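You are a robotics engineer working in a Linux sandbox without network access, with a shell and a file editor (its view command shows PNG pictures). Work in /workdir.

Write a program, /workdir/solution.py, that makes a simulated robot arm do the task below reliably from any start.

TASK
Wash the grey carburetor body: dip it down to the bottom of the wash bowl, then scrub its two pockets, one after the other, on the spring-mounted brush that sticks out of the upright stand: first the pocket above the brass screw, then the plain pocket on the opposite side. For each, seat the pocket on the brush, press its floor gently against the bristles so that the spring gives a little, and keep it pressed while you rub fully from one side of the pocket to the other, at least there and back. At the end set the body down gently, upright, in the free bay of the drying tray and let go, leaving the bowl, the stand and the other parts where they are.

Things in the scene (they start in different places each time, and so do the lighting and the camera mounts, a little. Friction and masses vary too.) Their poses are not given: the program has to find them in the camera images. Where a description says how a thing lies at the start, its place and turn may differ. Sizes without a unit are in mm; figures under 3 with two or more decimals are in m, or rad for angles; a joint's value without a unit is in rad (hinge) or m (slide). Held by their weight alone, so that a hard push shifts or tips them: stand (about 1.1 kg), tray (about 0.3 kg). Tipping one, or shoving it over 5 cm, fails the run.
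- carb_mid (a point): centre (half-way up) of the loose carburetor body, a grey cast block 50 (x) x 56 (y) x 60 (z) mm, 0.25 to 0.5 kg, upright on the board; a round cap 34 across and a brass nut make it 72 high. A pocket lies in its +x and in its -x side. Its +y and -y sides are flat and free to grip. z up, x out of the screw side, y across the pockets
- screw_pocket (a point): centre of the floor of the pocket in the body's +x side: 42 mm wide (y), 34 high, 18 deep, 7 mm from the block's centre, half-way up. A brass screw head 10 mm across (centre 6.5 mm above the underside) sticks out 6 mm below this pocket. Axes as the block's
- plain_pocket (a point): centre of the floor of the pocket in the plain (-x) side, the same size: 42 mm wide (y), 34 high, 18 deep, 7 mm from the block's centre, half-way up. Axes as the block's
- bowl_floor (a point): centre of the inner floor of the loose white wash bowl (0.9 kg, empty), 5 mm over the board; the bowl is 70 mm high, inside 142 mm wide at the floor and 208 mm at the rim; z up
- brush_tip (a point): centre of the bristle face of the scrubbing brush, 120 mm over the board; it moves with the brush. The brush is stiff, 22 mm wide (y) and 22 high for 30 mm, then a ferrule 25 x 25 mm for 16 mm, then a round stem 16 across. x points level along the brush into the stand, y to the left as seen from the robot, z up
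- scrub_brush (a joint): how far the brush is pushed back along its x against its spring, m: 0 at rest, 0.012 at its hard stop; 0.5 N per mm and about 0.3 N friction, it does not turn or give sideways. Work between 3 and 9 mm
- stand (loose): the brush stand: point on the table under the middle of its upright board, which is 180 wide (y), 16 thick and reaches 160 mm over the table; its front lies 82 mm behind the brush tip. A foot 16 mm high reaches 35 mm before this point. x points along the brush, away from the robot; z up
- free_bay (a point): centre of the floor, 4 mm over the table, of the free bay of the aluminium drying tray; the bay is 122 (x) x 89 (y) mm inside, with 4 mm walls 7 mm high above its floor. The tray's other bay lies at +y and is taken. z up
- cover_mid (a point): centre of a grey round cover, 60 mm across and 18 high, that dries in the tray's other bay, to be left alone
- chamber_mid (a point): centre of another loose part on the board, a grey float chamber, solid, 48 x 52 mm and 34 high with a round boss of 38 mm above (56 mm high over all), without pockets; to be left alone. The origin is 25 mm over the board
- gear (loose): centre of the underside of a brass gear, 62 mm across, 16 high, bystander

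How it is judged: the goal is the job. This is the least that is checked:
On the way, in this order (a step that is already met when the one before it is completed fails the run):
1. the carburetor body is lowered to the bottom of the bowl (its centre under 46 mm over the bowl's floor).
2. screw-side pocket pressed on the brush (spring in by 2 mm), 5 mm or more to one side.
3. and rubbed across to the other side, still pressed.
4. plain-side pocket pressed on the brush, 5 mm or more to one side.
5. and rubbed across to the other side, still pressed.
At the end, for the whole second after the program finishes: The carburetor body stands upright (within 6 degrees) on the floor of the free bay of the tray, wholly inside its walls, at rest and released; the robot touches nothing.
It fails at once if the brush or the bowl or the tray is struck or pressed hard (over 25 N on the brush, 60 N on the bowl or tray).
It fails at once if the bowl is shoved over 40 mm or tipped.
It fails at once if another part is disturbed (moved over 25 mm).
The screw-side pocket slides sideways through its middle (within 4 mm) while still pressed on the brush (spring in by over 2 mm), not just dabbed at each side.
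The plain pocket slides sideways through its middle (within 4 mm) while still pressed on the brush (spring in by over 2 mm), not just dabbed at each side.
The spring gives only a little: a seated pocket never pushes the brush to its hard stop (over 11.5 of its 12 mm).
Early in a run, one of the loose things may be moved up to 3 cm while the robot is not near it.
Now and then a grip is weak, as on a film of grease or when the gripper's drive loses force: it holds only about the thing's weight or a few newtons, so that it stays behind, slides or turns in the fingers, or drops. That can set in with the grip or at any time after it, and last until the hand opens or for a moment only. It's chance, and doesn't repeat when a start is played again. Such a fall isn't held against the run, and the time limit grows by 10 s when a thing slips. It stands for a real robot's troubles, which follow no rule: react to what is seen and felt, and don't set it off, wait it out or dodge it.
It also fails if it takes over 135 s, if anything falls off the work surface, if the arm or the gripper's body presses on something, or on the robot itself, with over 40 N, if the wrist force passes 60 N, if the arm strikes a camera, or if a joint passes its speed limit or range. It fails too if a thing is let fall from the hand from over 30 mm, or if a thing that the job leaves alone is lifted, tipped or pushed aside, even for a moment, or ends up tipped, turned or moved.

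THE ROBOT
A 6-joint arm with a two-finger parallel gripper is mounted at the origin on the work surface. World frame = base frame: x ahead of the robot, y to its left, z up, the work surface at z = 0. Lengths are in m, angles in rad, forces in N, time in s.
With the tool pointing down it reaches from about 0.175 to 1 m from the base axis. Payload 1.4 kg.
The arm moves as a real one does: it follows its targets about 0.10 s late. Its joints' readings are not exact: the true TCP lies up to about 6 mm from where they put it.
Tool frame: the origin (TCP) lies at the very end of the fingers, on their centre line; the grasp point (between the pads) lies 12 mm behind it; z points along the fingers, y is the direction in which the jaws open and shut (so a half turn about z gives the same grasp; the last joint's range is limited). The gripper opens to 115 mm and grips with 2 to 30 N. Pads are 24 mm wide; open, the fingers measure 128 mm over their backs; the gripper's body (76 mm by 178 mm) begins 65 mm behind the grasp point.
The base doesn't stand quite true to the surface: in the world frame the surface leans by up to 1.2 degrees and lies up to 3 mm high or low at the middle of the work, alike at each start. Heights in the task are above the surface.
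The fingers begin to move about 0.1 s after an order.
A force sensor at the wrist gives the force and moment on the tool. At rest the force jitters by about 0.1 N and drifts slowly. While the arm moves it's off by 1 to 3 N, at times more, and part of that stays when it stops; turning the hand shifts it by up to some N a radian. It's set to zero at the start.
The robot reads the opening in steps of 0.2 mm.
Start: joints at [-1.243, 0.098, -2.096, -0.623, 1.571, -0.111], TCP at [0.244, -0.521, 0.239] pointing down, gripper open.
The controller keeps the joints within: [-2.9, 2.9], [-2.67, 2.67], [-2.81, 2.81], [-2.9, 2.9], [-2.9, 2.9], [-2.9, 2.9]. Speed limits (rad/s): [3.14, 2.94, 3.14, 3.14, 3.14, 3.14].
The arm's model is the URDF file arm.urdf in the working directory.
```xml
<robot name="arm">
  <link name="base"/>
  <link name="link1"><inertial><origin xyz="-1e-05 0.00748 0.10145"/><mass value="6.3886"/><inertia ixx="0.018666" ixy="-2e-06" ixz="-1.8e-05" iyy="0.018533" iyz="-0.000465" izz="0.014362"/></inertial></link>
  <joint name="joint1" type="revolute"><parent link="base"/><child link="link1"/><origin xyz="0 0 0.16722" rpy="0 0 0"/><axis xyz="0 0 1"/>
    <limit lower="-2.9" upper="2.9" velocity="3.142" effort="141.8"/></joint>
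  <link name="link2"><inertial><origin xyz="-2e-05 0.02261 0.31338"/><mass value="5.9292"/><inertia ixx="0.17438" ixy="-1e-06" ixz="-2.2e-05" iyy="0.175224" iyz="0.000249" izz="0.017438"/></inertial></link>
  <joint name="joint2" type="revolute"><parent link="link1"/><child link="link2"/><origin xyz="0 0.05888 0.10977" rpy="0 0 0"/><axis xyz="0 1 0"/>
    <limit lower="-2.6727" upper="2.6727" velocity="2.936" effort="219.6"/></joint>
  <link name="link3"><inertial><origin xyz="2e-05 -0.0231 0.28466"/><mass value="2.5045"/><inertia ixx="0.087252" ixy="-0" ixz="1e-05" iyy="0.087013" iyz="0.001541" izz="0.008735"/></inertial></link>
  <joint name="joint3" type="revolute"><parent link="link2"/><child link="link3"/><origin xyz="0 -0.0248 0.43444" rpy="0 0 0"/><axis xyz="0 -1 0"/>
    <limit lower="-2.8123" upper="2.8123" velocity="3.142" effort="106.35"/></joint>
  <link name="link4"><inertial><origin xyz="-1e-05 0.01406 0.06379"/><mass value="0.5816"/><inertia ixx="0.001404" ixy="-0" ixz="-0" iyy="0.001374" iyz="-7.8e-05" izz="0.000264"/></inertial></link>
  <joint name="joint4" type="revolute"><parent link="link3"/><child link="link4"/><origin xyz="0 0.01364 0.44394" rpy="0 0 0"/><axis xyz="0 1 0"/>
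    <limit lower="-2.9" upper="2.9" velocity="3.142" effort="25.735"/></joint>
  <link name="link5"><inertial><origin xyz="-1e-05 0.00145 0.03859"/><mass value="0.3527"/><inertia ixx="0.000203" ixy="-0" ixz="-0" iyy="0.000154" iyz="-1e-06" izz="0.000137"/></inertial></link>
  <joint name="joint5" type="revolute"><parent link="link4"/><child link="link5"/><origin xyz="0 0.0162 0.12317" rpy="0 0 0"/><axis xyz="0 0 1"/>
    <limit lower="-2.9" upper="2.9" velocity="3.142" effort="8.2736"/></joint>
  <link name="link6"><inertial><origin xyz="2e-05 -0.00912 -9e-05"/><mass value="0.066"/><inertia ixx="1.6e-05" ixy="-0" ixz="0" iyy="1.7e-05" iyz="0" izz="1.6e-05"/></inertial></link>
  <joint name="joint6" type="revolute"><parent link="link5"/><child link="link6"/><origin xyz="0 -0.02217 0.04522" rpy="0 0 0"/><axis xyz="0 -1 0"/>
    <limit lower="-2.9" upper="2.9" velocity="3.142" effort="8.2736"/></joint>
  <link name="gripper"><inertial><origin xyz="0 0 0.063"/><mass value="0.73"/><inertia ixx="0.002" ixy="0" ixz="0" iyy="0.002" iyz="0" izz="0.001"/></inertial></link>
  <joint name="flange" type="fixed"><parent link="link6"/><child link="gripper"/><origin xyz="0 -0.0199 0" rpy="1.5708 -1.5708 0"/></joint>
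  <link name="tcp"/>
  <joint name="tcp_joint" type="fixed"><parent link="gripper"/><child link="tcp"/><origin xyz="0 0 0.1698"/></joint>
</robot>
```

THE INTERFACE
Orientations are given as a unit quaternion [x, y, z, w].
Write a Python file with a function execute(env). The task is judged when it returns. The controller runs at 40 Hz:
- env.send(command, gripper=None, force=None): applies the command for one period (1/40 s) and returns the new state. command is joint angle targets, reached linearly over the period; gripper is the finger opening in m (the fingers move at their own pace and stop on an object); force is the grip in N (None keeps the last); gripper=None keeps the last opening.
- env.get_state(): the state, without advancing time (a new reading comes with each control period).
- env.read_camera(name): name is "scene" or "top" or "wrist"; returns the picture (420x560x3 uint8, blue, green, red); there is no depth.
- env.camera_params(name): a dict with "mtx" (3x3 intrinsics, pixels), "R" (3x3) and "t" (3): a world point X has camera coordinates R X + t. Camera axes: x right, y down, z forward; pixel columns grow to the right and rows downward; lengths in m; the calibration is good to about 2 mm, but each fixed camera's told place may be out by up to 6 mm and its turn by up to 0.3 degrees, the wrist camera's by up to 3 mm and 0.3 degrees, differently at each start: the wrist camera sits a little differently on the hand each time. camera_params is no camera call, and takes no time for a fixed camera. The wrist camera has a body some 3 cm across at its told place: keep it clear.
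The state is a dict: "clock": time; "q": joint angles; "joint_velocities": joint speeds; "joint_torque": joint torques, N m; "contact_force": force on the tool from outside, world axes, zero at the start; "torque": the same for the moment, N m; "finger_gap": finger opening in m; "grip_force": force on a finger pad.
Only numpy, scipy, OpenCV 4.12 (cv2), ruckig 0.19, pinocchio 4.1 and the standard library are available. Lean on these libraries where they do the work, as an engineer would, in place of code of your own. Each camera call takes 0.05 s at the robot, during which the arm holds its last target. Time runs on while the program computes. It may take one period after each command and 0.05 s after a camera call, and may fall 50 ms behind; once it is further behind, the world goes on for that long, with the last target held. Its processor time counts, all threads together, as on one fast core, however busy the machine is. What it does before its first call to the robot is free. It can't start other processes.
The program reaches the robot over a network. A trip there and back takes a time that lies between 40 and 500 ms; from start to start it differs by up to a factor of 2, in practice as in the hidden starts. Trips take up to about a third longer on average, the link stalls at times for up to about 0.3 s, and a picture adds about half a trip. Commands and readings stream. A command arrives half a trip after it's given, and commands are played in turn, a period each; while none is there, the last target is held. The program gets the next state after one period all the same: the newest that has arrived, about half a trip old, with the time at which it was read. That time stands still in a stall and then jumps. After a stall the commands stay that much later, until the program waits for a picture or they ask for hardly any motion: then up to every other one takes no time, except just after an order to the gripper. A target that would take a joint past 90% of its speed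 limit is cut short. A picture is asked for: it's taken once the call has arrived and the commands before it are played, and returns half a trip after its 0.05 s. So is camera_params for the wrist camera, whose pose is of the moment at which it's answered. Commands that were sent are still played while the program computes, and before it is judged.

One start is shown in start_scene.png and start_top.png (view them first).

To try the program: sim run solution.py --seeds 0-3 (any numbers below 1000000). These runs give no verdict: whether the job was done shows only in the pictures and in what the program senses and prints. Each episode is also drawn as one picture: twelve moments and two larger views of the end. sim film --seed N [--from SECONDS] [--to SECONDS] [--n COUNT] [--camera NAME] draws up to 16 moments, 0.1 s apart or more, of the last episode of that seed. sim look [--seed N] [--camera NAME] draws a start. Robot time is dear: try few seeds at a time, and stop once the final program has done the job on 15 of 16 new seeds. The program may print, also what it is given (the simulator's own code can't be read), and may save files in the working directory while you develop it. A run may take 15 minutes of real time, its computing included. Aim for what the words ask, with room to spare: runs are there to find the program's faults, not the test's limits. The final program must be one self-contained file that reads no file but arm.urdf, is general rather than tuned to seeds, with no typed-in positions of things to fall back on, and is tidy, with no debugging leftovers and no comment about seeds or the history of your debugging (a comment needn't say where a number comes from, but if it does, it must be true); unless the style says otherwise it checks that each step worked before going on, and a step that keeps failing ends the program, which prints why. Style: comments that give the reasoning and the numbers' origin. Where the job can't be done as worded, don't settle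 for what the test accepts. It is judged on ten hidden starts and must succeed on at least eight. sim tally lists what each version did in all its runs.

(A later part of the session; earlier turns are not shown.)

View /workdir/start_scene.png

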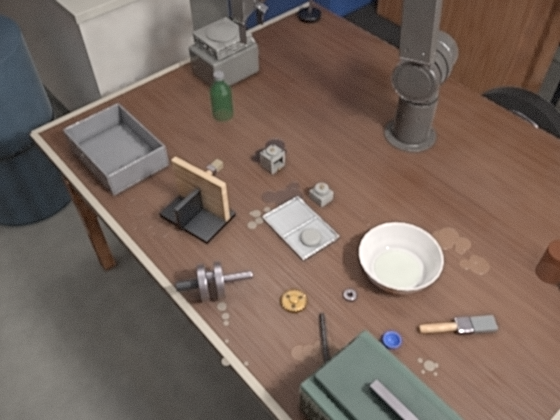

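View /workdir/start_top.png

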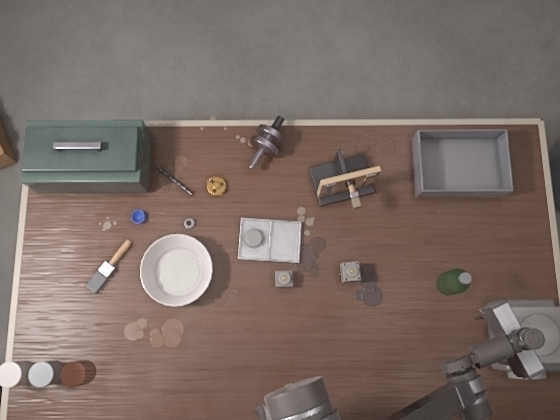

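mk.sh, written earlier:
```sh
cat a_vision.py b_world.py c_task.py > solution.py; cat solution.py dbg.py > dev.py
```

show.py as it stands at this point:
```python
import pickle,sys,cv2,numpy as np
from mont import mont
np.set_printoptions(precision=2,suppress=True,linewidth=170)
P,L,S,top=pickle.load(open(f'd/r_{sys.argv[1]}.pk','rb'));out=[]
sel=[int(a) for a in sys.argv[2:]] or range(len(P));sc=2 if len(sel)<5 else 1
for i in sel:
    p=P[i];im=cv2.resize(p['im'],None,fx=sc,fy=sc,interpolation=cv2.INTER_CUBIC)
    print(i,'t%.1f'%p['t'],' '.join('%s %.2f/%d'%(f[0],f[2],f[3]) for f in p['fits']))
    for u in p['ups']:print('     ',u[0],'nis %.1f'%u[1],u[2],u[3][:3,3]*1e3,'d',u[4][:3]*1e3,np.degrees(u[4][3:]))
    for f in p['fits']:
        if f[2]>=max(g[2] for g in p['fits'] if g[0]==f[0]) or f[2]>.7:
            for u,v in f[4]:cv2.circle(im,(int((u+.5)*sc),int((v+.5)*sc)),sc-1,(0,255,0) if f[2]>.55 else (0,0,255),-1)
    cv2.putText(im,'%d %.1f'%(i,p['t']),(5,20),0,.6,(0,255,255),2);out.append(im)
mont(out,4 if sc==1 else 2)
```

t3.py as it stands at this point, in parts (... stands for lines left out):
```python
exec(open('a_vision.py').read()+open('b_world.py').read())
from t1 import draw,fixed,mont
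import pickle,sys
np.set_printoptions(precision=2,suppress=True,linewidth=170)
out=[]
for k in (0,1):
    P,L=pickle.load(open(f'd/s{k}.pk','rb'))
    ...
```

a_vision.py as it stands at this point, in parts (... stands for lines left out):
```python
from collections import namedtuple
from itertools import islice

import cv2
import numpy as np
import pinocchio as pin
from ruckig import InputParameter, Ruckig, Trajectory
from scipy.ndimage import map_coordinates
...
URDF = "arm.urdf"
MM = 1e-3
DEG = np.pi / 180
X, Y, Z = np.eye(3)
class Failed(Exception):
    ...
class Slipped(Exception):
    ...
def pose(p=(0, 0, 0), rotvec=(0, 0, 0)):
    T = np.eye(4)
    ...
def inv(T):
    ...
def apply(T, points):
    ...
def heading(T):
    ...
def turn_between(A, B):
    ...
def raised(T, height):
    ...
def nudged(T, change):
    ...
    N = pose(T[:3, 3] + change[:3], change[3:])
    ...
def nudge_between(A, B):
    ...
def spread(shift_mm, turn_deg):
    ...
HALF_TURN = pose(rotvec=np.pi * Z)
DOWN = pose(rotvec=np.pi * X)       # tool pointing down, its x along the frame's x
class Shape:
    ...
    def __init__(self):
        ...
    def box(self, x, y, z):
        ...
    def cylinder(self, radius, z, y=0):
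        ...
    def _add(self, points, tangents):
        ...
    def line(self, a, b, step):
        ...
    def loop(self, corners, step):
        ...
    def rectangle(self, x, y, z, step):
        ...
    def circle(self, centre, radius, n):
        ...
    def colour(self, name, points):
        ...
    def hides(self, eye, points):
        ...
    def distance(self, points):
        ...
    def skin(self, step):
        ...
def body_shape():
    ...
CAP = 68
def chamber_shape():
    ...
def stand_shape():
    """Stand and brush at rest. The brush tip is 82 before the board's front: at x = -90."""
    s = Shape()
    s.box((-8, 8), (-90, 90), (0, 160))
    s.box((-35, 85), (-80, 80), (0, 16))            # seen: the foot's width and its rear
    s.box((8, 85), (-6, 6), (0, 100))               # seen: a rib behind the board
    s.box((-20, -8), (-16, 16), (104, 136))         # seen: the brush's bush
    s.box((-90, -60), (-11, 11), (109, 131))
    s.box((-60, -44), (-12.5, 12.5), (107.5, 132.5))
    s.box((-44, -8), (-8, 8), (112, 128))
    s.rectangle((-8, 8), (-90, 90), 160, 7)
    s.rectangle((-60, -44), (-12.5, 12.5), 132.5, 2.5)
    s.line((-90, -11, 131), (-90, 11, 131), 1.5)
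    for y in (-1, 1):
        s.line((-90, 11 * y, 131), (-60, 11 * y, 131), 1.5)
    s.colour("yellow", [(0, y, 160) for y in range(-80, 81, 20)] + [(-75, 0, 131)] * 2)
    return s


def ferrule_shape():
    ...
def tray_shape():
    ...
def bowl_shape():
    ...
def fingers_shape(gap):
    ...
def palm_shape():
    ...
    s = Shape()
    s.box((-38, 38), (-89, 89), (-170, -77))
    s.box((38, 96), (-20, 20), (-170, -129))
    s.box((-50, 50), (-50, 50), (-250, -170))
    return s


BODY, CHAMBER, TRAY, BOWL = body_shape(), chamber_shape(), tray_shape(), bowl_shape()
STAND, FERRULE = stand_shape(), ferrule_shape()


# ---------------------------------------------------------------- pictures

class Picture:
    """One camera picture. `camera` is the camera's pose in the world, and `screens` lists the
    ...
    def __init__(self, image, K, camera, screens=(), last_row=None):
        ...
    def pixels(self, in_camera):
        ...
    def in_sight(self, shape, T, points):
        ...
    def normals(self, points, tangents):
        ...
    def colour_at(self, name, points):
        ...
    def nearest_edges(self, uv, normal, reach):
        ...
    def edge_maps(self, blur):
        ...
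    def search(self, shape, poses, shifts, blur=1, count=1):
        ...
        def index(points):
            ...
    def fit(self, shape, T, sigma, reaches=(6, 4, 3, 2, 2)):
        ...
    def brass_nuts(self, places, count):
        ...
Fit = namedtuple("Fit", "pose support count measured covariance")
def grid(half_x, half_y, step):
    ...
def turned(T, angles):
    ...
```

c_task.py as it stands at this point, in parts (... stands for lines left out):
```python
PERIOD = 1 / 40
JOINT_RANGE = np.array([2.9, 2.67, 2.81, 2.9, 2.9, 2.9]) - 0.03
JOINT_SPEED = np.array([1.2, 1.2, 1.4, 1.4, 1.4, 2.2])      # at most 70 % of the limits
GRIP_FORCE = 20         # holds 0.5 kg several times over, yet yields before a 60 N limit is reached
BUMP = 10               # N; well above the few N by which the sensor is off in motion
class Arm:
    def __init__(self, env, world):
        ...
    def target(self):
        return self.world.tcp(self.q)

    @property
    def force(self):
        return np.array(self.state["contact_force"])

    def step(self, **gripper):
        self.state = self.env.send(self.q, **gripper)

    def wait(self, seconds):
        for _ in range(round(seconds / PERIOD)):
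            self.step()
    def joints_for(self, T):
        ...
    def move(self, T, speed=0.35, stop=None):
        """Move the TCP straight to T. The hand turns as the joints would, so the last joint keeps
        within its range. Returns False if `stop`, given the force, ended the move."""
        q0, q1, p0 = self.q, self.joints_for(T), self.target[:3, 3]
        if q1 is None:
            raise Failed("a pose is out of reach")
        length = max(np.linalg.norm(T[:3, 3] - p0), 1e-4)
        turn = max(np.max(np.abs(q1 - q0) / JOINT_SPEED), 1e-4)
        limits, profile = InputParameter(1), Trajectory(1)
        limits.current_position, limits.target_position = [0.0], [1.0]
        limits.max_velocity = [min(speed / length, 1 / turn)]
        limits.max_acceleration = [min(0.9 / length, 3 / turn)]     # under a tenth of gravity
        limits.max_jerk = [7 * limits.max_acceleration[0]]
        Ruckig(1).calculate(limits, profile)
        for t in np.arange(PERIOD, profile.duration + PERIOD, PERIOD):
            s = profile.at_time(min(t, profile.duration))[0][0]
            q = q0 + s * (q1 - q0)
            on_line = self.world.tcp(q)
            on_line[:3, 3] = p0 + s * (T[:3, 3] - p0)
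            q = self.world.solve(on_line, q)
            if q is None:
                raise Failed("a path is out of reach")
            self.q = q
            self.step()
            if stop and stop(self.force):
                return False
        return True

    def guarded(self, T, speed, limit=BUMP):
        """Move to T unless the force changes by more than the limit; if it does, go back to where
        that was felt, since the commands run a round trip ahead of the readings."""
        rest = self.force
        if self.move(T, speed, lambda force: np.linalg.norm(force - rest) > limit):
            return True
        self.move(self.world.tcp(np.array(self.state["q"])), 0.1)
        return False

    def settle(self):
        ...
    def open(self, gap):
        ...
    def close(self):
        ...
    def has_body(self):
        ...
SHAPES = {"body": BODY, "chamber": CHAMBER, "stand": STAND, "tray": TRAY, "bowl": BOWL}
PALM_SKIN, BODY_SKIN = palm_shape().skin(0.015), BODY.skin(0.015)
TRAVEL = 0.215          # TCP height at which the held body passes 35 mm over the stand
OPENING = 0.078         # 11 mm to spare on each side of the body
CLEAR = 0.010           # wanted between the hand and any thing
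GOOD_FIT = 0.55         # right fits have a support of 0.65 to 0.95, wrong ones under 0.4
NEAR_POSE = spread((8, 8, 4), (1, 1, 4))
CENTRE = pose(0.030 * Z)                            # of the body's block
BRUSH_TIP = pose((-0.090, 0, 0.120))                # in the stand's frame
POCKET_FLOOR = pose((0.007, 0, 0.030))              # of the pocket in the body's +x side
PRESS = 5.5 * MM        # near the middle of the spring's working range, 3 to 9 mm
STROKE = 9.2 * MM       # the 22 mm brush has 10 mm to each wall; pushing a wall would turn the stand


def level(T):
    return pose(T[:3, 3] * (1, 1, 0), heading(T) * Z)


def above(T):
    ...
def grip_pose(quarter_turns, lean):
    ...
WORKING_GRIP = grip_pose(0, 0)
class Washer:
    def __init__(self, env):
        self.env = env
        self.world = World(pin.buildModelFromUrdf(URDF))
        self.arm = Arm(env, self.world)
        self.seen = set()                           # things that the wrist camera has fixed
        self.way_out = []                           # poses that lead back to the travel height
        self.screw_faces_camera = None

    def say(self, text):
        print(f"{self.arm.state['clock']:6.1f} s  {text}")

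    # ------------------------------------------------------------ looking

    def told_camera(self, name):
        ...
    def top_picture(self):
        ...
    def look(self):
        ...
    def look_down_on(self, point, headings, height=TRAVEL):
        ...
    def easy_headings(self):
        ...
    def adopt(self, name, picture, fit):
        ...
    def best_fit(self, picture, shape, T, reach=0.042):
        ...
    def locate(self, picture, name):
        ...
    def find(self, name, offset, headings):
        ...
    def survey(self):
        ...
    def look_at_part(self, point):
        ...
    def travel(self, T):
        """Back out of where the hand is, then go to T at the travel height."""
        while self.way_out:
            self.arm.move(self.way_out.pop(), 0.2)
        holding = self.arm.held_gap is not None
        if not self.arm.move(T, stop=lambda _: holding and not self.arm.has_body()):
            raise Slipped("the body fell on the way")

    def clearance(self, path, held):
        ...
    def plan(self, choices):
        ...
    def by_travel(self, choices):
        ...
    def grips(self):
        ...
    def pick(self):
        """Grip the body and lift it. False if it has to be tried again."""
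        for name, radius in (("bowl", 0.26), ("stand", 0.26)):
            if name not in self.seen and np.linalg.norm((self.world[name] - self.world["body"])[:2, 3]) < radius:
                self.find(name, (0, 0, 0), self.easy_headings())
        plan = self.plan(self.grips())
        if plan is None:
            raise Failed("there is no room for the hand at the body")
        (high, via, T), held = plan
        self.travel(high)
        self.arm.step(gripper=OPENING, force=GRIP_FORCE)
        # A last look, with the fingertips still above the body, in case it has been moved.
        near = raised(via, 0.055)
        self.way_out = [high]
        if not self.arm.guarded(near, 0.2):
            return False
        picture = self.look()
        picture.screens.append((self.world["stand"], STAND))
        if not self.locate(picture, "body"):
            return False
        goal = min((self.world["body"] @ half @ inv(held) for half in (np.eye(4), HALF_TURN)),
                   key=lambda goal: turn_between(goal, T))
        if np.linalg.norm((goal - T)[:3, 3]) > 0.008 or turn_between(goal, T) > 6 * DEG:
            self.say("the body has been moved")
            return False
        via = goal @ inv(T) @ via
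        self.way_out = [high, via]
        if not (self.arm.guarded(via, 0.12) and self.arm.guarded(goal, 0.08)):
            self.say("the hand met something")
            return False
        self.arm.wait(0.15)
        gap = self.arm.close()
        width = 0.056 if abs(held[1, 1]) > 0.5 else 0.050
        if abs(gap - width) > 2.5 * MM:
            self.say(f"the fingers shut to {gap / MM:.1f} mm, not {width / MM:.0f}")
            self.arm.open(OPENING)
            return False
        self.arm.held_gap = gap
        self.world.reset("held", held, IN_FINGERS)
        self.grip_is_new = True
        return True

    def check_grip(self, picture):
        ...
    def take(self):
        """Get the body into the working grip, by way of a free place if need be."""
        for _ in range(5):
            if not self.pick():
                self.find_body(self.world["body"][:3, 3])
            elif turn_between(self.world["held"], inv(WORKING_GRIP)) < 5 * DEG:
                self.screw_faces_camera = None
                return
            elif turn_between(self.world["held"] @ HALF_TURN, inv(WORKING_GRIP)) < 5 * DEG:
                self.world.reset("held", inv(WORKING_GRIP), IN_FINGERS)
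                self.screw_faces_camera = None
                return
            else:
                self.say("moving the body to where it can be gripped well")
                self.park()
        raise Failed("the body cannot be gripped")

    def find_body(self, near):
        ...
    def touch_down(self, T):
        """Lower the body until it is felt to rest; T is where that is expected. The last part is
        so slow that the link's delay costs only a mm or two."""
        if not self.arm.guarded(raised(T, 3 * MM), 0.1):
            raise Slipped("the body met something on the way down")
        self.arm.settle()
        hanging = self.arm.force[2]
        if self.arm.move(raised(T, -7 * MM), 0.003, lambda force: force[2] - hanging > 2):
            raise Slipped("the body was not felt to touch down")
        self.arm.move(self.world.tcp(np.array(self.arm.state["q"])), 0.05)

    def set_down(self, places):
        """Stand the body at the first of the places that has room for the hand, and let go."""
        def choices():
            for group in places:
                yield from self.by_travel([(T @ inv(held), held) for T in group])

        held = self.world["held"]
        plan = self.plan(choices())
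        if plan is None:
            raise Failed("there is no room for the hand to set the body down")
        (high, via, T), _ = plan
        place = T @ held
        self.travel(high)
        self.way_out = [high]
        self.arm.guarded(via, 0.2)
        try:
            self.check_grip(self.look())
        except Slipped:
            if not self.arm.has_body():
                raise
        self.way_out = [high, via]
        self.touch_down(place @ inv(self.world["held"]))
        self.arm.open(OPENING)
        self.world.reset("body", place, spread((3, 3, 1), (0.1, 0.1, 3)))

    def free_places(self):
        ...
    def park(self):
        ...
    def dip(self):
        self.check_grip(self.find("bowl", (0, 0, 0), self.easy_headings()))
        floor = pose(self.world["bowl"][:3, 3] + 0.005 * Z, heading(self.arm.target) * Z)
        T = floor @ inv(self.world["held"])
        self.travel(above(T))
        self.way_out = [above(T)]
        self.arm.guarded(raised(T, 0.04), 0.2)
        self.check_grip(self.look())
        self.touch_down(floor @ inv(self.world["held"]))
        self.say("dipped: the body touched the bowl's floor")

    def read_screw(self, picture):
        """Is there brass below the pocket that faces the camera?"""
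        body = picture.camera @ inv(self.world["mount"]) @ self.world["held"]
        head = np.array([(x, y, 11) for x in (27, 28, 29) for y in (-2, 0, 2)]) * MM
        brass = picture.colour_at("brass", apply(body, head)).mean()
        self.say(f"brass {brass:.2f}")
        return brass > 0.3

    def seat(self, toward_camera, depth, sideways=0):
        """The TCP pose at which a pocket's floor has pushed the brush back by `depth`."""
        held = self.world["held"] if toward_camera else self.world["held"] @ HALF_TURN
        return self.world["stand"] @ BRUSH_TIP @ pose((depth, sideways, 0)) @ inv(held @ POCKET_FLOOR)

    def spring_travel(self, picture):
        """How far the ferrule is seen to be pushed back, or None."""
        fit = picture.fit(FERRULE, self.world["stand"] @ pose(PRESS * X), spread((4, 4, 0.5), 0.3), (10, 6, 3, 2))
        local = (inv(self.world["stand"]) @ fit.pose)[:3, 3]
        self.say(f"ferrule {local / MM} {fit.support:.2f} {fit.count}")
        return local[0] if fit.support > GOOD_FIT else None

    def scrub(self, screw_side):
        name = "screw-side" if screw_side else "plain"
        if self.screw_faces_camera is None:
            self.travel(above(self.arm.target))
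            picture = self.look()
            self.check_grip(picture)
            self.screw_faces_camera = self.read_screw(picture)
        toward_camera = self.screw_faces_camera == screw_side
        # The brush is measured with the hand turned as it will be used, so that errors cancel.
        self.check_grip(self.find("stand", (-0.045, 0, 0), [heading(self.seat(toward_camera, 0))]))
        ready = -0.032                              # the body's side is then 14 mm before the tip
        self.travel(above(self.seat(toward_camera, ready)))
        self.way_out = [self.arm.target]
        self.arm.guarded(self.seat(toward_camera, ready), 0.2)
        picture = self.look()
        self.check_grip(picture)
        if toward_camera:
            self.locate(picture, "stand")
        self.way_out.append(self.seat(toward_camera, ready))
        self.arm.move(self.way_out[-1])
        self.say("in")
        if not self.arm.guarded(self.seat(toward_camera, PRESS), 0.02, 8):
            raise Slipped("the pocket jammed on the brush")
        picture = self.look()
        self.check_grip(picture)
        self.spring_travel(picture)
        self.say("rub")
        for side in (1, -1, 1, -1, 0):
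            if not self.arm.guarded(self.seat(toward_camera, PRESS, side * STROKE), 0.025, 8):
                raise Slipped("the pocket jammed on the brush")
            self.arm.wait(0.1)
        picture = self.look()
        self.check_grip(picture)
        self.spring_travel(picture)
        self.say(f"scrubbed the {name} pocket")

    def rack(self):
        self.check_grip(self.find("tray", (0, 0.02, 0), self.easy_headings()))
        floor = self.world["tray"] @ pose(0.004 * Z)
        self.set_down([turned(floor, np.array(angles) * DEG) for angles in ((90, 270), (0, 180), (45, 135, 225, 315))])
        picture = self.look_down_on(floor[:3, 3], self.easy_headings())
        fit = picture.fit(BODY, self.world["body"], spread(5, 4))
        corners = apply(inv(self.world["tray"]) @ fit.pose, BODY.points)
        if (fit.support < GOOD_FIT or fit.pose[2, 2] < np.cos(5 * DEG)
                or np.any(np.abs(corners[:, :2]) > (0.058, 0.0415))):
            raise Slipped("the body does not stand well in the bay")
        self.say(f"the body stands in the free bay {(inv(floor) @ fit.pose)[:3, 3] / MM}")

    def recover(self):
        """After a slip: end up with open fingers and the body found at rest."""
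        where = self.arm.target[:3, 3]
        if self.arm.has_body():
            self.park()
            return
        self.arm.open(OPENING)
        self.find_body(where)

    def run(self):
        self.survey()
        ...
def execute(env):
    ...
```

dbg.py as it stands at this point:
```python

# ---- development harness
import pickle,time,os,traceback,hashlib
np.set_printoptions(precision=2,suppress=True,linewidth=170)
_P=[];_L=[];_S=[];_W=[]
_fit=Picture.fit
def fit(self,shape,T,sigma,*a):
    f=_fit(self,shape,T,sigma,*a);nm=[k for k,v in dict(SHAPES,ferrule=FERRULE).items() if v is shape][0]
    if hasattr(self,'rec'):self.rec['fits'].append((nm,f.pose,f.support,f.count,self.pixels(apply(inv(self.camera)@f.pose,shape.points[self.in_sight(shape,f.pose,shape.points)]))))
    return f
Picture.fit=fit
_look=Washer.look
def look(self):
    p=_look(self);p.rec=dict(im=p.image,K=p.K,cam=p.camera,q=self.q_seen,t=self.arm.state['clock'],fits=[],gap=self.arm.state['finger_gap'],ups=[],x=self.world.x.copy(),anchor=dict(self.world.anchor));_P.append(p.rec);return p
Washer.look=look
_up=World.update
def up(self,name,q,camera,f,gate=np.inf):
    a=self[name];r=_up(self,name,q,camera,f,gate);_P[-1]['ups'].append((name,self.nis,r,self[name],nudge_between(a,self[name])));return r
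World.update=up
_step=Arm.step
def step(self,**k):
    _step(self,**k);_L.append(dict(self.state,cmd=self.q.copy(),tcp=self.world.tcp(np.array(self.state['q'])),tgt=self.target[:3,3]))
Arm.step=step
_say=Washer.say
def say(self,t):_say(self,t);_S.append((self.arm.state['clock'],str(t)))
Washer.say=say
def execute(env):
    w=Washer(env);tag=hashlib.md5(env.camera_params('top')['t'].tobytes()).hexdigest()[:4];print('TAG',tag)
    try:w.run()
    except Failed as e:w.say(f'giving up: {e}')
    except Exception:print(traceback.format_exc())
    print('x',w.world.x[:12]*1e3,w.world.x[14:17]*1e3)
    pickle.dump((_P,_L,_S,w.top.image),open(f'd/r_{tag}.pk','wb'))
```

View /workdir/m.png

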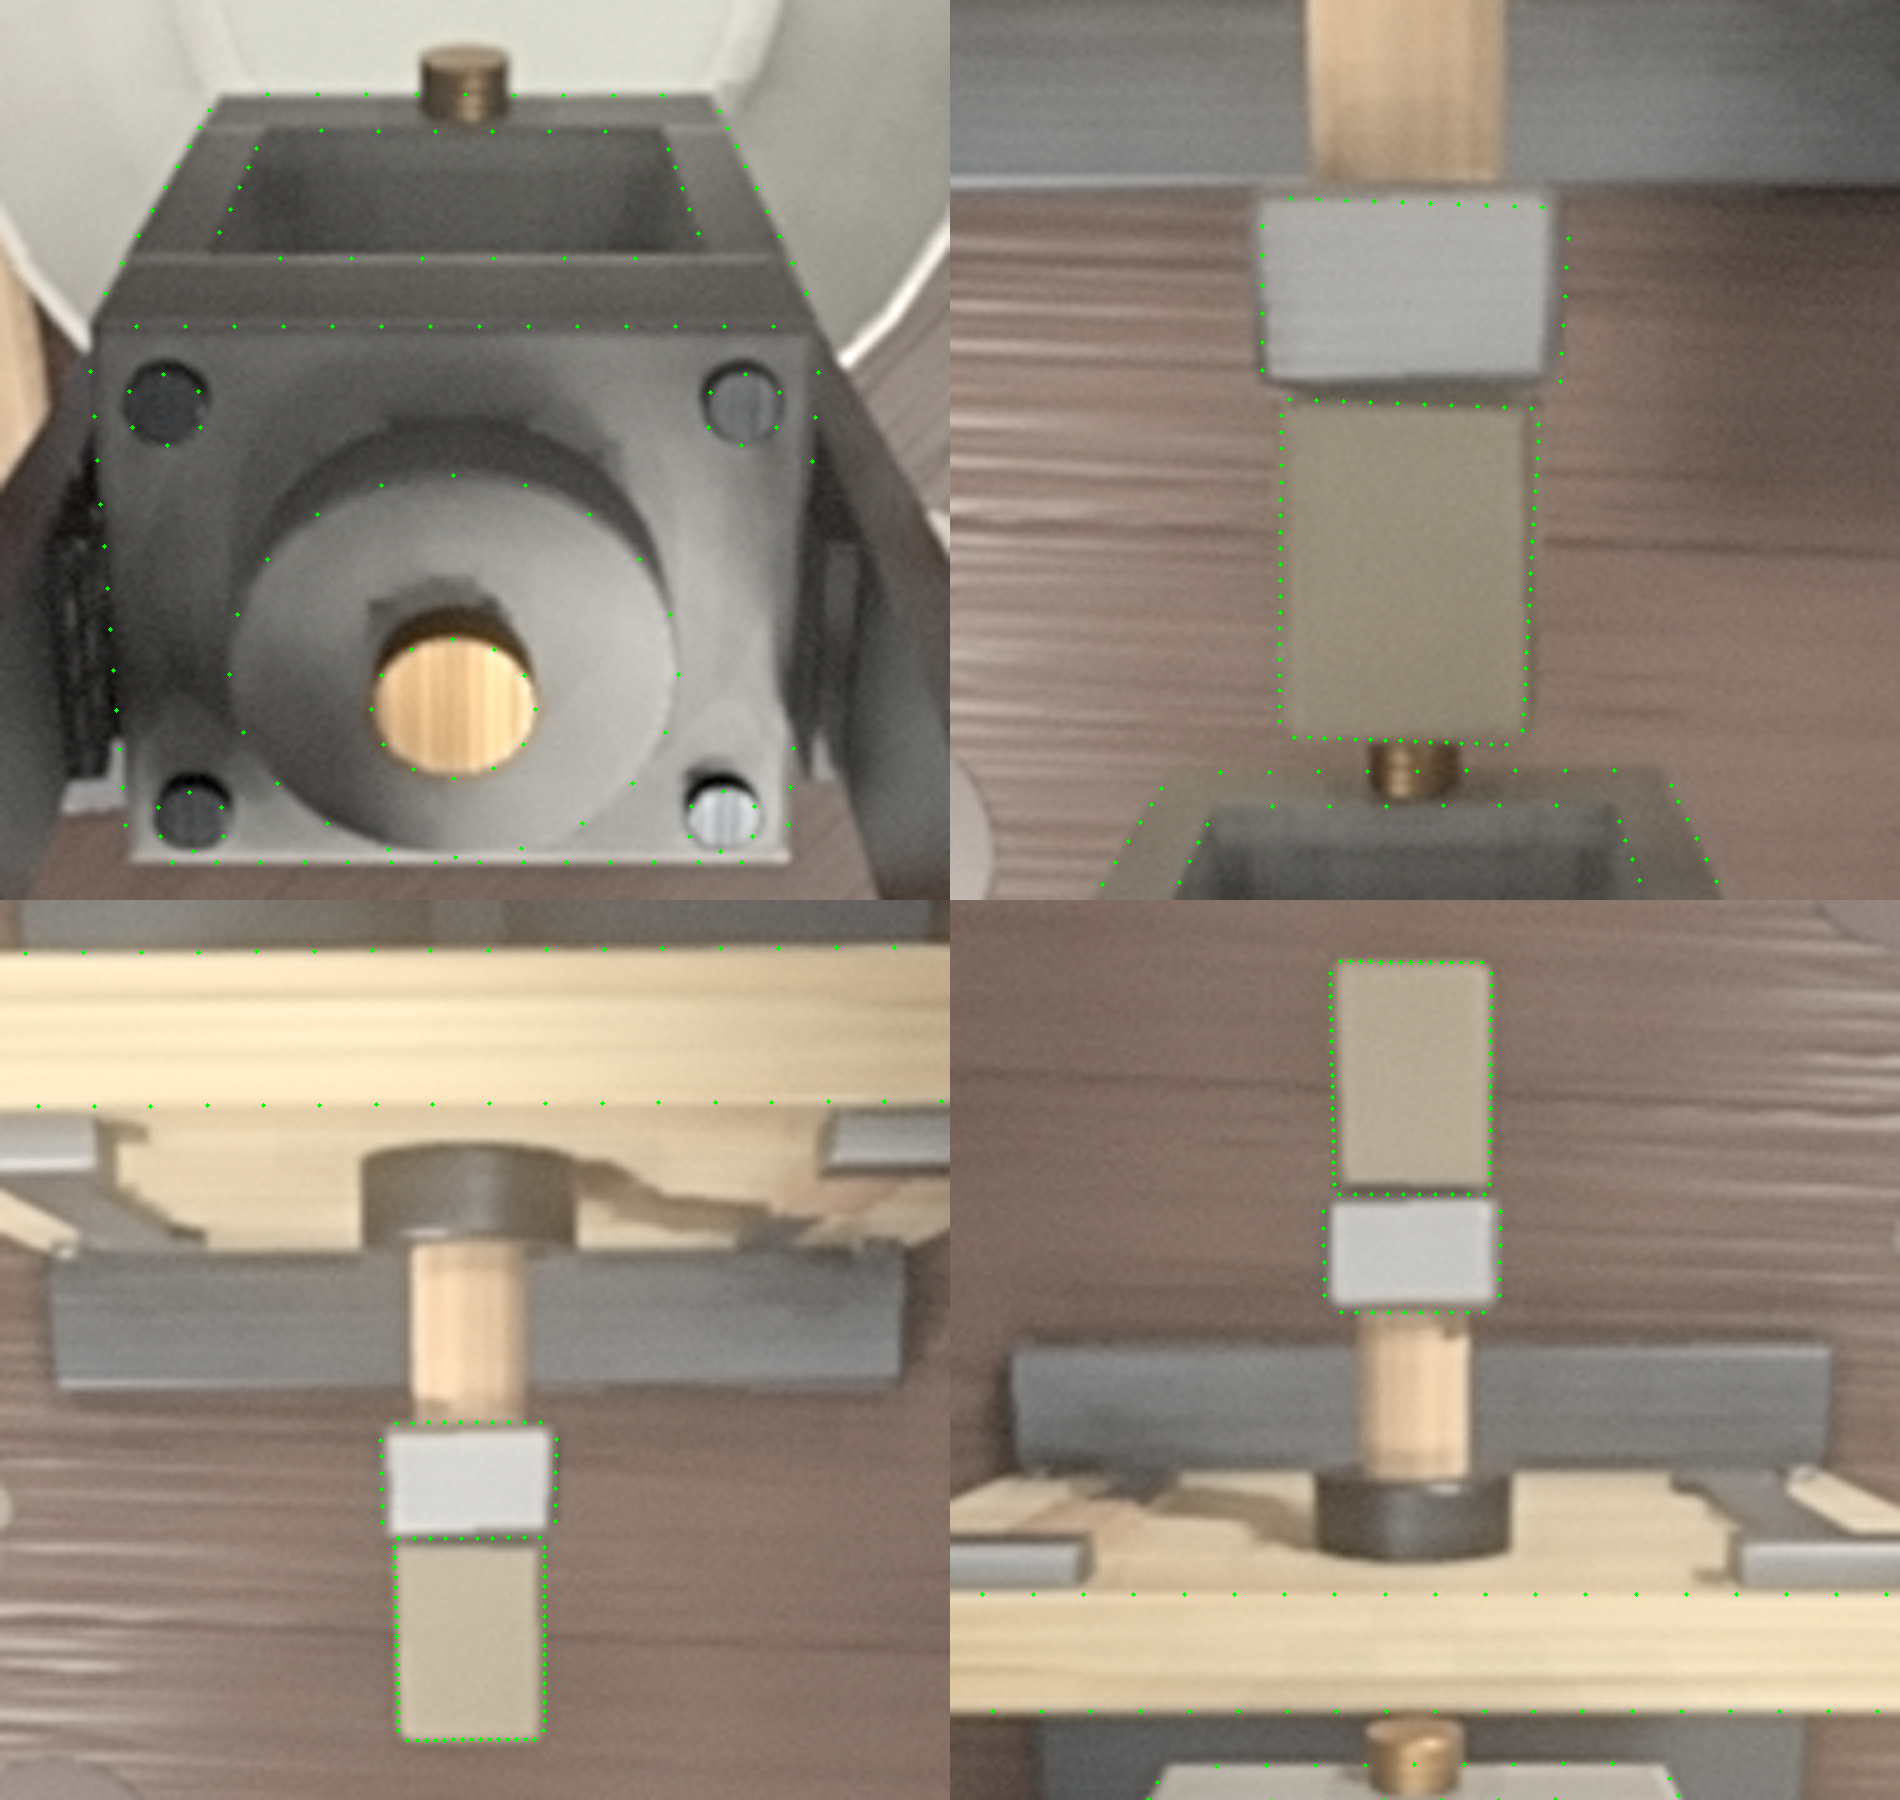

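```bash
cd /workdir; cat > f1.py <<'E'
exec(open('solution.py').read())
import pickle,sys
np.set_printoptions(precision=2,suppress=True,linewidth=170)
P,L,S,top=pickle.load(open(f'd/r_{sys.argv[1]}.pk','rb'))
for t0,t1,i in((30.9,32.3,8),(44.9,46.3,12)):
    p=P[i];St=nudged(p['anchor']['stand'],p['x'][36:42]);H=nudged(p['anchor']['held'],p['x'][24:30]);B=St@BRUSH_TIP;f0=None
    for l in [l for l in L if t0<l['clock']<t1][::2]:
        c=(inv(B)@l['tcp']@H@CENTRE)[:3,3]*1e3+[7,0,0];f=B[:3,:3].T@l['contact_force'];m=B[:3,:3].T@l['torque']
        print('%.2f'%l['clock'],c,f,m/.159)
    print()
for t0,t1 in((20.8,22),(60,61.2)):
    for l in [l for l in L if t0<l['clock']<t1][::2]:print('%.2f'%l['clock'],l['tcp'][:3,3]*1e3,l['tgt']*1e3,l['contact_force'])
for i in (3,4,5,6,7,10,14,15):
    p=P[i];pic=Picture(p['im'],p['K'],p['cam']);T=[f[1] for f in p['fits'] if f[0]=='body'][-1]
    head=np.array([(x,y,11) for x in (27,28,29,30) for y in (-3,-1.5,0,1.5,3)])*MM
    print(i,[ '%.2f'%pic.colour_at('brass',apply(T,head+[0,dy,0])).mean() for dy in (0,.012,-.012)])
E
python3 f1.py d279
```

```text
30.92 [-11.2   -0.    -0.01] [-3.28  1.35 -4.34] [0.02 0.1  0.02]
30.97 [-10.2   -0.    -0.01] [-3.41  1.49 -4.4 ] [ 0.11  0.27 -0.03]
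31.02 [-9.2  -0.   -0.01] [-3.64  1.37 -4.39] [0.12 0.25 0.04]
31.07 [-8.2  -0.01 -0.01] [-3.57  1.62 -4.22] [0.03 0.12 0.02]
31.12 [-7.2  -0.   -0.01] [-3.55  1.6  -4.41] [ 0.13  0.01 -0.11]
31.17 [-6.2  -0.01 -0.02] [-3.74  1.63 -4.2 ] [ 0.11  0.23 -0.13]
31.22 [-5.21 -0.   -0.02] [-3.78  1.7  -4.04] [-0.01  0.27 -0.07]
31.27 [-4.2  -0.01 -0.02] [-3.51  1.58 -4.09] [ 0.09  0.14 -0.03]
31.32 [-3.2  -0.01 -0.01] [-3.68  1.57 -4.17] [0.24 0.19 0.04]
31.36 [-2.37 -0.01 -0.01] [-3.67  1.4  -4.01] [ 0.06  0.23 -0.04]
31.41 [-1.37 -0.01 -0.01] [-3.62  1.35 -3.96] [ 0.08  0.22 -0.05]
31.45 [-0.54 -0.01 -0.02] [-3.92  1.41 -4.01] [ 0.11  0.1  -0.02]
31.52 [ 0.73 -0.   -0.07] [-4.45  1.51 -3.9 ] [-0.01  1.11 -0.03]
31.57 [ 1.61  0.01 -0.16] [-4.96  1.51 -3.95] [ 0.12  1.6  -0.05]
31.61 [ 2.34  0.02 -0.23] [-5.42  1.44 -3.9 ] [ 0.1   2.07 -0.05]
31.66 [ 3.25  0.02 -0.31] [-5.68  1.44 -3.96] [ 0.05  2.59 -0.02]
32.20 [ 5.29 -0.   -0.41] [-6.35  1.47 -3.98] [-0.08  3.03  0.09]
32.25 [ 5.29 -0.   -0.4 ] [-6.5   1.41 -3.95] [-0.28  3.22 -0.03]

44.92 [-11.01   0.03  -0.01] [ 0.85  2.3  -4.28] [0.25 0.14 0.31]
44.98 [-9.85  0.03 -0.01] [ 0.91  2.13 -4.38] [0.09 0.16 0.29]
45.02 [-9.07  0.03 -0.01] [ 1.06  2.27 -4.15] [0.1  0.12 0.33]
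45.07 [-8.15  0.03 -0.01] [ 0.68  2.43 -4.08] [0.06 0.28 0.34]
45.08 [-7.84  0.04 -0.02] [ 0.51  2.59 -4.19] [0.1  0.21 0.36]
45.15 [-6.56  0.04 -0.03] [ 0.68  2.4  -4.05] [-0.02  0.02  0.34]
45.23 [-5.04  0.02 -0.01] [ 0.78  2.2  -4.16] [0.16 0.06 0.31]
45.27 [-4.02  0.02 -0.01] [ 0.83  2.63 -3.88] [0.11 0.1  0.33]
45.33 [-3.01  0.   -0.  ] [ 0.93  2.5  -4.22] [0.17 0.12 0.36]
45.37 [-2.18  0.01 -0.01] [ 1.08  2.55 -3.89] [0.14 0.1  0.21]
45.42 [-1.02  0.01 -0.01] [ 0.91  2.43 -3.96] [0.1  0.05 0.33]
45.47 [-0.19  0.01 -0.02] [ 0.88  2.56 -3.94] [0.12 0.16 0.34]
45.52 [ 0.86  0.   -0.1 ] [-0.04  2.45 -3.99] [0.12 1.15 0.32]
45.58 [ 1.73  0.02 -0.2 ] [-0.41  2.28 -3.86] [0.18 1.73 0.31]
45.62 [ 2.62  0.04 -0.3 ] [-1.04  2.22 -3.79] [0.2  2.08 0.41]
45.67 [ 3.39  0.05 -0.35] [-1.45  2.37 -3.91] [0.2  2.53 0.56]
46.21 [ 5.27  0.02 -0.44] [-1.5   2.26 -4.17] [0.27 2.79 0.41]
46.26 [ 5.27  0.02 -0.43] [-1.53  2.38 -4.16] [0.16 2.76 0.48]

20.82 [487.65 395.69  23.93] [487.81 395.82  22.86] [ 0.48  0.26 -4.2 ]
20.85 [487.67 395.71  23.85] [487.81 395.82  22.71] [ 0.43  0.29 -4.23]
20.90 [487.72 395.74  23.74] [487.81 395.82  22.56] [ 0.52  0.1  -4.29]
20.97 [487.78 395.77  23.58] [487.81 395.82  22.41] [ 0.58  0.39 -4.19]
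21.02 [487.8  395.78  23.45] [487.81 395.82  22.26] [ 0.53  0.31 -4.14]
21.05 [487.81 395.79  23.35] [487.81 395.82  22.11] [ 0.53  0.36 -4.17]
21.12 [487.86 395.82  23.21] [487.81 395.82  21.96] [ 0.22  0.1  -2.68]
21.16 [487.97 395.9   23.22] [487.81 395.82  21.81] [ 0.32  0.12 -2.57]
21.22 [488.11 395.99  23.22] [487.81 395.82  21.75] [ 0.23  0.02 -1.46]
21.27 [488.22 396.06  23.23] [487.88 395.85  22.13] [ 0.15 -0.05 -0.73]
21.32 [488.33 396.13  23.22] [488.   395.91  22.85] [-0.36 -0.26  0.67]
21.36 [488.43 396.2   23.23] [488.05 395.94  23.21] [-0.39 -0.22  1.53]
21.41 [488.55 396.27  23.23] [488.06 395.94  23.24] [-0.6  -0.45  3.03]
21.46 [488.65 396.34  23.23] [488.06 395.94  23.67] [-1.04 -0.51  4.73]
21.51 [488.76 396.41  23.23] [488.05 395.94  25.27] [-1.34 -0.85  6.21]
21.56 [488.88 396.48  23.23] [488.05 395.94  28.82] [-1.34 -0.89  7.16]
21.60 [488.91 396.51  23.24] [488.05 395.93  34.6 ] [-1.23 -0.78  6.15]
21.67 [488.91 396.51  23.24] [488.04 395.92  42.48] [-1.2  -0.73  5.98]
21.69 [488.91 396.51  23.25] [488.04 395.91  51.78] [-0.43 -0.02  4.14]
21.77 [488.86 396.47  23.26] [488.03 395.9   61.72] [1.5  1.11 1.74]
21.82 [488.68 396.35  23.25] [488.02 395.89  71.72] [1.59 1.11 0.41]
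21.87 [487.98 395.9   23.25] [488.02 395.88  81.72] [ 0.57  0.35 -4.34]
21.91 [487.11 395.33  23.9 ] [488.01 395.87  91.72] [ 0.1   0.25 -5.23]
21.97 [486.16 394.75  27.42] [488.   395.86 101.72] [ 0.09  0.36 -6.02]
60.02 [678.67  25.35  24.31] [678.77  25.37  23.11] [-0.56 -0.34 -4.18]
60.07 [678.64  25.35  24.13] [678.77  25.37  22.96] [-0.67 -0.25 -4.35]
60.12 [678.61  25.35  23.96] [678.77  25.37  22.81] [-0.6  -0.1  -4.36]
60.17 [678.59  25.36  23.78] [678.77  25.37  22.66] [-0.73 -0.4  -4.32]
60.23 [678.56  25.35  23.58] [678.77  25.37  22.51] [-0.74 -0.4  -4.36]
60.27 [678.55  25.35  23.42] [678.77  25.37  22.36] [-0.86 -0.36 -3.8 ]
60.33 [678.68  25.34  23.41] [678.77  25.37  22.21] [-0.93 -0.32 -2.65]
60.37 [678.8   25.33  23.42] [678.77  25.37  22.06] [-0.89 -0.41 -2.59]
60.41 [678.91  25.33  23.41] [678.77  25.37  21.91] [-1.13 -0.35 -2.23]
60.48 [679.1   25.32  23.41] [678.77  25.37  21.86] [-1.36 -0.48 -1.26]
60.52 [679.24  25.31  23.41] [678.83  25.36  22.25] [-1.5  -0.49 -0.16]
60.58 [679.37  25.3   23.4 ] [678.92  25.34  23.  ] [-1.69 -0.49  0.69]
60.62 [679.49  25.3   23.4 ] [678.97  25.32  23.39] [-1.78 -0.33  1.74]
60.67 [679.61  25.29  23.4 ] [678.98  25.32  23.41] [-1.95 -0.2   2.94]
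60.73 [679.76  25.29  23.39] [678.98  25.32  23.41] [-2.22 -0.47  4.46]
60.77 [679.87  25.3   23.39] [678.98  25.32  23.41] [-2.56 -0.61  5.55]
60.83 [680.01  25.31  23.39] [678.98  25.32  23.41] [-2.71 -0.56  6.58]
60.86 [680.04  25.32  23.39] [678.98  25.32  23.41] [-2.48 -0.61  5.92]
60.91 [680.05  25.32  23.39] [678.98  25.32  23.41] [-2.48 -0.66  5.81]
60.98 [680.03  25.33  23.42] [678.98  25.32  23.41] [-1.37 -0.32  2.98]
61.02 [680.01  25.33  23.44] [678.98  25.32  23.41] [ 0.36 -0.1   1.55]
61.08 [679.93  25.32  23.41] [678.98  25.32  23.41] [-0.35 -0.13  0.56]
61.12 [679.54  25.34  23.08] [678.98  25.32  23.41] [-0.93 -0.36 -0.02]
61.17 [679.26  25.35  22.89] [678.98  25.32  23.41] [-0.88 -0.46 -0.11]
3 ['0.23', '0.06', '0.06']
4 ['0.24', '0.07', '0.07']
5 ['0.20', '0.06', '0.06']
6 ['0.25', '0.06', '0.08']
7 ['0.24', '0.07', '0.07']
10 ['0.25', '0.10', '0.10']
14 ['0.25', '0.06', '0.06']
15 ['0.24', '0.04', '0.04']
```

```bash
cd /workdir; python3 - <<'E'
import re
s=open('a_vision.py').read()
s=s.replace("s.rectangle((-60, -44), (-12.5, 12.5), 132.5, 2.5)","s.rectangle((-58.9, -45.1), (-11.4, 11.4), 132.5, 2.5)      # seen: the ferrule's bevel")
s=re.sub(r'def ferrule_shape.*?\n\n\n','',s,flags=re.S,count=1)
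s=s.replace('''BODY, CHAMBER, TRAY, BOWL = body_shape(), chamber_shape(), tray_shape(), bowl_shape()
STAND, FERRULE = stand_shape(), ferrule_shape()''','''BODY, CHAMBER, STAND, TRAY, BOWL = body_shape(), chamber_shape(), stand_shape(), tray_shape(), Bowl()''')
s=re.sub(r'def bowl_shape.*?\n\n\n','''class Bowl(Shape):
    def __init__(self):
        super().__init__()
        self.circle((0, 0, 70), 107, 72)            # seen: 214 over the rim
        self.colour("bright", [(x, y, 70) for x in (-60, 0, 60) for y in (-60, 0, 60)])

    def distance(self, points):
        """A cylinder with a cone taken out, of radius 71 at height 5 and 104 at height 70."""
        r, z = np.hypot(points[:, 0], points[:, 1]), points[:, 2]
        inside_wall = (33 * (z - 0.005) - 65 * (r - 0.071)) / np.hypot(33, 65)
        return np.max([inside_wall, r - 0.108, z - 0.070], axis=0).min()


''',s,flags=re.S,count=1)
s=s.replace("\nCAP = 68\n","\n").replace("CAP","68")
open('a_vision.py','w').write(s)

s=open('c_task.py').read()
a=s.index("    def read_screw");b=s.index("    def rack")
s=s[:a]+'''    def read_screw(self, picture):
        """Note how much more brass there is below the pocket that faces the camera than to either
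        side of that spot: about 0.15 with the screw there, and nothing without."""
        body = picture.camera @ inv(self.world["mount"]) @ self.world["held"]
        head = np.array([(x, y, 11) for x in (27, 28, 29, 30) for y in (-3, -1, 1, 3)]) * MM
        middle, left, right = (picture.colour_at("brass", apply(body, head + y * Y)).mean()
                               for y in (0, 0.012, -0.012))
        self.brass.append(middle - (left + right) / 2)
        self.say(f"brass {self.brass[-1]:.2f}")

    def seat(self, toward_camera, depth, sideways=0):
        """The TCP pose at which a pocket's floor has pushed the brush back by `depth`."""
        held = self.world["held"] if toward_camera else self.world["held"] @ HALF_TURN
        return self.world["stand"] @ BRUSH_TIP @ pose((depth, sideways, 0)) @ inv(held @ POCKET_FLOOR)

    def scrub(self, screw_side):
        toward_camera = (np.mean(self.brass) > 0.07) == screw_side
        seat = partial(self.seat, toward_camera)
        # The brush is measured with the hand turned as it will be used, so that errors cancel.
        self.world.loosen("stand", spread((0.5, 0.5, 0), (0, 0, 0.3)))
        self.check_grip(self.find("stand", (-0.045, 0, 0), [heading(seat(0))]))
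        ready = seat(-0.030)                        # the body's side is then 12 mm before the tip
        self.travel(above(ready))
        self.way_out = [above(ready)]
        if not self.arm.guarded(ready, 0.2):
            raise Slipped("the body met something before the brush")
        self.check_grip(self.look())
        self.way_out.append(ready)
        free = self.arm.mean_side_force()
        axes = self.world["stand"][:3, :3]

        def push(force):
            """How hard the body pushes on the brush, along it and sideways."""
            return ((free - force) @ axes)[:2]

        def slide(depth, sideways, speed):
            if not self.arm.guarded(seat(depth, sideways), speed, 7):
                raise Slipped("the pocket jammed on the brush")

        def spring():
            return (push(self.arm.mean_side_force())[0] - SPRING_FRICTION) / SPRING

        depth = PRESS
        for _ in range(3):
            slide(depth, 0, 0.02)
            felt = spring()
            self.say(f"spring {felt / MM:.1f}")
            if abs(felt - PRESS) < 1.5 * MM:
                break
            depth += np.clip(PRESS - felt, -4 * MM, 2 * MM)
        else:
            raise Slipped("the brush's spring is not felt as it should be")

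        # The first stroke feels for the walls, so slowly that the stand is not pushed round.
        walls = []
        for side in (1, -1):
            slide(depth, side * (PLAY - 1.2 * MM), 0.025)
            rubbing = push(self.arm.mean_side_force())[1]
            self.arm.move(seat(depth, side * (PLAY + 1.5 * MM)), 0.0007,
                          lambda: side * (push(self.arm.side_force)[1] - rubbing) > 0.8)
            walls.append((inv(seat(depth)) @ self.world.tcp(self.arm.state["q"]))[:3, 3] @ seat(depth)[:3, :3].T @ axes[:, 1]
                         - side * 0.3 * MM)
            self.say(f"wall {walls[-1] / MM:.1f} rub {rubbing:.2f}")
        for sideways in walls + [np.mean(walls)]:
            slide(depth, sideways, 0.025)
            self.arm.wait(0.1)
        self.check_grip(self.look())
        felt = spring()
        if not 3 * MM < felt < 9 * MM:
            raise Slipped("the pocket did not stay pressed on the brush")
        self.say(f"scrubbed the {'screw-side' if screw_side else 'plain'} pocket over "
                 f"{np.ptp(walls) / MM:.1f} mm, with the spring in by {felt / MM:.1f} mm")

'''+s[b:]
s=s.replace('''STROKE = 9.2 * MM       # the 22 mm brush has 10 mm to each wall; pushing a wall would turn the stand''','''PLAY = 10 * MM          # of the 22 mm brush to each wall of the 42 mm pocket
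SPRING, SPRING_FRICTION = 0.5 / MM, 0.3''')
s=s.replace('''    def step(self, **gripper):''','''    @property
    def side_force(self):
        """The level force at the grasp point of a hand that points down. It is taken from the
        moment, which unlike the force reading keeps its zero when the arm moves."""
        return np.cross(Z, self.state["torque"]) / SENSOR_TO_GRASP

    def mean_side_force(self):
        self.settle()
        forces = []
        for _ in range(8):
            self.step()
            forces.append(self.side_force)
        return np.mean(forces, axis=0)

    def step(self, **gripper):''')
s=s.replace("BUMP = 10 ","SENSOR_TO_GRASP = 0.159 # the flange is 170 mm behind the TCP, the block's centre 11\nBUMP = 10 ")
s=s.replace("if stop and stop(self.force):","if stop and stop():").replace("`stop`, given the force, ended","`stop` ended")
s=s.replace("lambda force: np.linalg.norm(force - rest)","lambda: np.linalg.norm(self.force - rest)").replace("stop=lambda _:","stop=lambda:")
s=s.replace("0.003, lambda force: force[2] - hanging","0.002, lambda: self.arm.force[2] - hanging").replace("raised(T, 3 * MM), 0.1","raised(T, 2 * MM), 0.1")
s=s.replace('''        self.screw_faces_camera = None

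    def say''','''        self.brass = []                             # see read_screw

    def say''')
s=s.replace('''                self.screw_faces_camera = None
                return
            elif turn_between(self.world["held"] @ HALF_TURN, inv(WORKING_GRIP)) < 5 * DEG:
                self.world.reset("held", inv(WORKING_GRIP), IN_FINGERS)
                self.screw_faces_camera = None
                return
''','''                self.read_screw(picture)
                return
''')
s=s.replace('''            if not self.pick():
                self.find_body(self.world["body"][:3, 3])
            elif turn_between(self.world["held"], inv(WORKING_GRIP)) < 5 * DEG:
                self.read_screw(picture)
                return
            else:
                self.say("moving the body to where it can be gripped well")
                self.park()
''','''            if not self.pick():
                self.find_body(self.world["body"][:3, 3])
                continue
            self.arm.move(self.way_out.pop(), 0.1)
            picture = self.look()
            self.check_grip(picture)
            if turn_between(self.world["held"], inv(WORKING_GRIP)) < 5 * DEG:
                self.brass = []
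                self.read_screw(picture)
                return
            self.say("moving the body to where it can be gripped well")
            self.park()
''')
s=s.replace('''        self.world.reset("held", held, IN_FINGERS)
''','''        # The shape is alike after a half turn: call +x the side that faces the camera.
        self.world.reset("held", held if held[0, 0] > -0.1 else held @ HALF_TURN, IN_FINGERS)
''')
s=s.replace('''        self.check_grip(self.look())
        self.touch_down(floor @ inv(self.world["held"]))
''','''        picture = self.look()
        self.check_grip(picture)
        self.read_screw(picture)
        self.touch_down(floor @ inv(self.world["held"]))
        self.arm.wait(0.3)
''')
open('c_task.py','w').write(s)
s=open('a_vision.py').read().replace("from itertools","from functools import partial\nfrom itertools");open('a_vision.py','w').write(s)
s=open('dbg.py').read().replace("dict(SHAPES,ferrule=FERRULE)","SHAPES");open('dbg.py','w').write(s)
E
sh mk.sh; time sim run dev.py --seeds 2-5
```

```text
seed 2: ran (78.79 s, 0.93 s of it while the program computed)
  peaks (forces smoothed over 0.04 s; joint_speed as a share of its limit): {'wrist_N': 6.71, 'joint_speed': 0.7}
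  printed:
    TAG b1d1
      14.0 s  brass 0.00
      19.9 s  brass 0.00
      24.0 s  dipped: the body touched the bowl's floor
      33.2 s  spring 4.6
      36.2 s  wall 9.6 rub 0.21
      40.4 s  wall -10.1 rub -0.26
      44.0 s  scrubbed the screw-side pocket over 19.7 mm, with the spring in by 4.0 mm
      52.6 s  spring 5.0
      55.3 s  wall 9.1 rub 0.20
      59.9 s  wall -10.4 rub -0.24
      63.5 s  scrubbed the plain pocket over 19.5 mm, with the spring in by 4.5 mm
      77.3 s  the body stands in the free bay [ 0.54  1.33 -1.97]
    x [-0.06  2.91 -0.24 -3.76  0.23 -0.7   1.39 -0.15  1.77  4.68  3.78 -0.72] [ -2.63 -13.68   7.29]
seed 3: stopped at 135.01 s: out of time (135.01 s, 2.9 s of it while the program computed)
  peaks (forces smoothed over 0.04 s; joint_speed as a share of its limit): {'wrist_N': 19.62, 'joint_speed': 0.41}
  printed:
    TAG 2fdd
      13.8 s  brass -0.00
      20.3 s  brass -0.00
      24.7 s  dipped: the body touched the bowl's floor
      34.5 s  spring 3.2
      35.4 s  spring 3.1
      36.2 s  spring 3.3
      36.2 s  the brush's spring is not felt as it should be
      52.6 s  brass 0.02
      61.1 s  spring 3.6
      62.0 s  spring 3.4
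      62.9 s  spring 3.7
      62.9 s  the brush's spring is not felt as it should be
      80.4 s  brass 0.00
      88.9 s  spring 3.8
      89.7 s  spring 3.6
      90.5 s  spring 3.8
      90.5 s  the brush's spring is not felt as it should be
     107.1 s  brass 0.01
     115.8 s  spring 3.7
     116.6 s  spring 3.6
     117.5 s  spring 3.8
     117.5 s  the brush's spring is not felt as it should be
     133.9 s  brass 0.04
seed 4: stopped at 135.01 s: out of time (135.01 s, 3.16 s of it while the program computed)
  peaks (forces smoothed over 0.04 s; joint_speed as a share of its limit): {'wrist_N': 12.6, 'joint_speed': 0.7}
  printed:
    TAG d77f
      11.6 s  brass -0.00
      18.1 s  brass 0.00
      22.4 s  dipped: the body touched the bowl's floor
      32.3 s  spring 3.6
      33.1 s  spring 3.6
      33.8 s  spring 3.6
      33.8 s  the brush's spring is not felt as it should be
      50.2 s  brass -0.00
      58.7 s  spring 3.6
      59.5 s  spring 3.3
      60.3 s  spring 3.5
      60.3 s  the brush's spring is not felt as it should be
      76.4 s  brass -0.00
      84.7 s  spring 3.5
      85.5 s  spring 3.6
      86.3 s  spring 3.6
      86.3 s  the brush's spring is not felt as it should be
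     102.3 s  brass -0.00
     110.8 s  spring 3.6
     111.6 s  spring 3.6
     112.4 s  spring 3.8
     112.4 s  the brush's spring is not felt as it should be
     129.1 s  brass -0.00
seed 5: ran (97.45 s, 1.33 s of it while the program computed)
  peaks (forces smoothed over 0.04 s; joint_speed as a share of its limit): {'wrist_N': 5.96, 'joint_speed': 0.7}
  printed:
    TAG c9a5
      11.5 s  moving the body to where it can be gripped well
      28.6 s  brass 0.20
      35.1 s  brass 0.27
      39.6 s  dipped: the body touched the bowl's floor
      48.2 s  spring 4.1
      50.9 s  wall 9.3 rub 0.30
      55.2 s  wall -10.1 rub -0.14
      58.8 s  scrubbed the screw-side pocket over 19.4 mm, with the spring in by 3.7 mm
      69.7 s  spring 4.0
      70.5 s  spring 3.9
      71.3 s  spring 4.2
      74.6 s  wall 9.8 rub 0.21
      78.1 s  wall -9.6 rub -0.17
      81.7 s  scrubbed the plain pocket over 19.4 mm, with the spring in by 3.9 mm
      95.9 s  the body stands in the free bay [-0.51 -0.13 -3.13]
    x [-0.04  3.72 -0.63  0.31 -0.49 -0.36 -1.04 -0.79  0.92  2.39  2.03 -0.39] [ -1.4  -11.86   2.1 ]
seed 2 drawn, picture: /workdir/pics/film_32_2.png
seed 3 drawn, picture: /workdir/pics/film_32_3.png
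seed 4 drawn, picture: /workdir/pics/film_32_4.png
seed 5 drawn, picture: /workdir/pics/film_32_5.png
4 run

real	3m10.328s
user	0m0.051s
sys	0m0.023s
```

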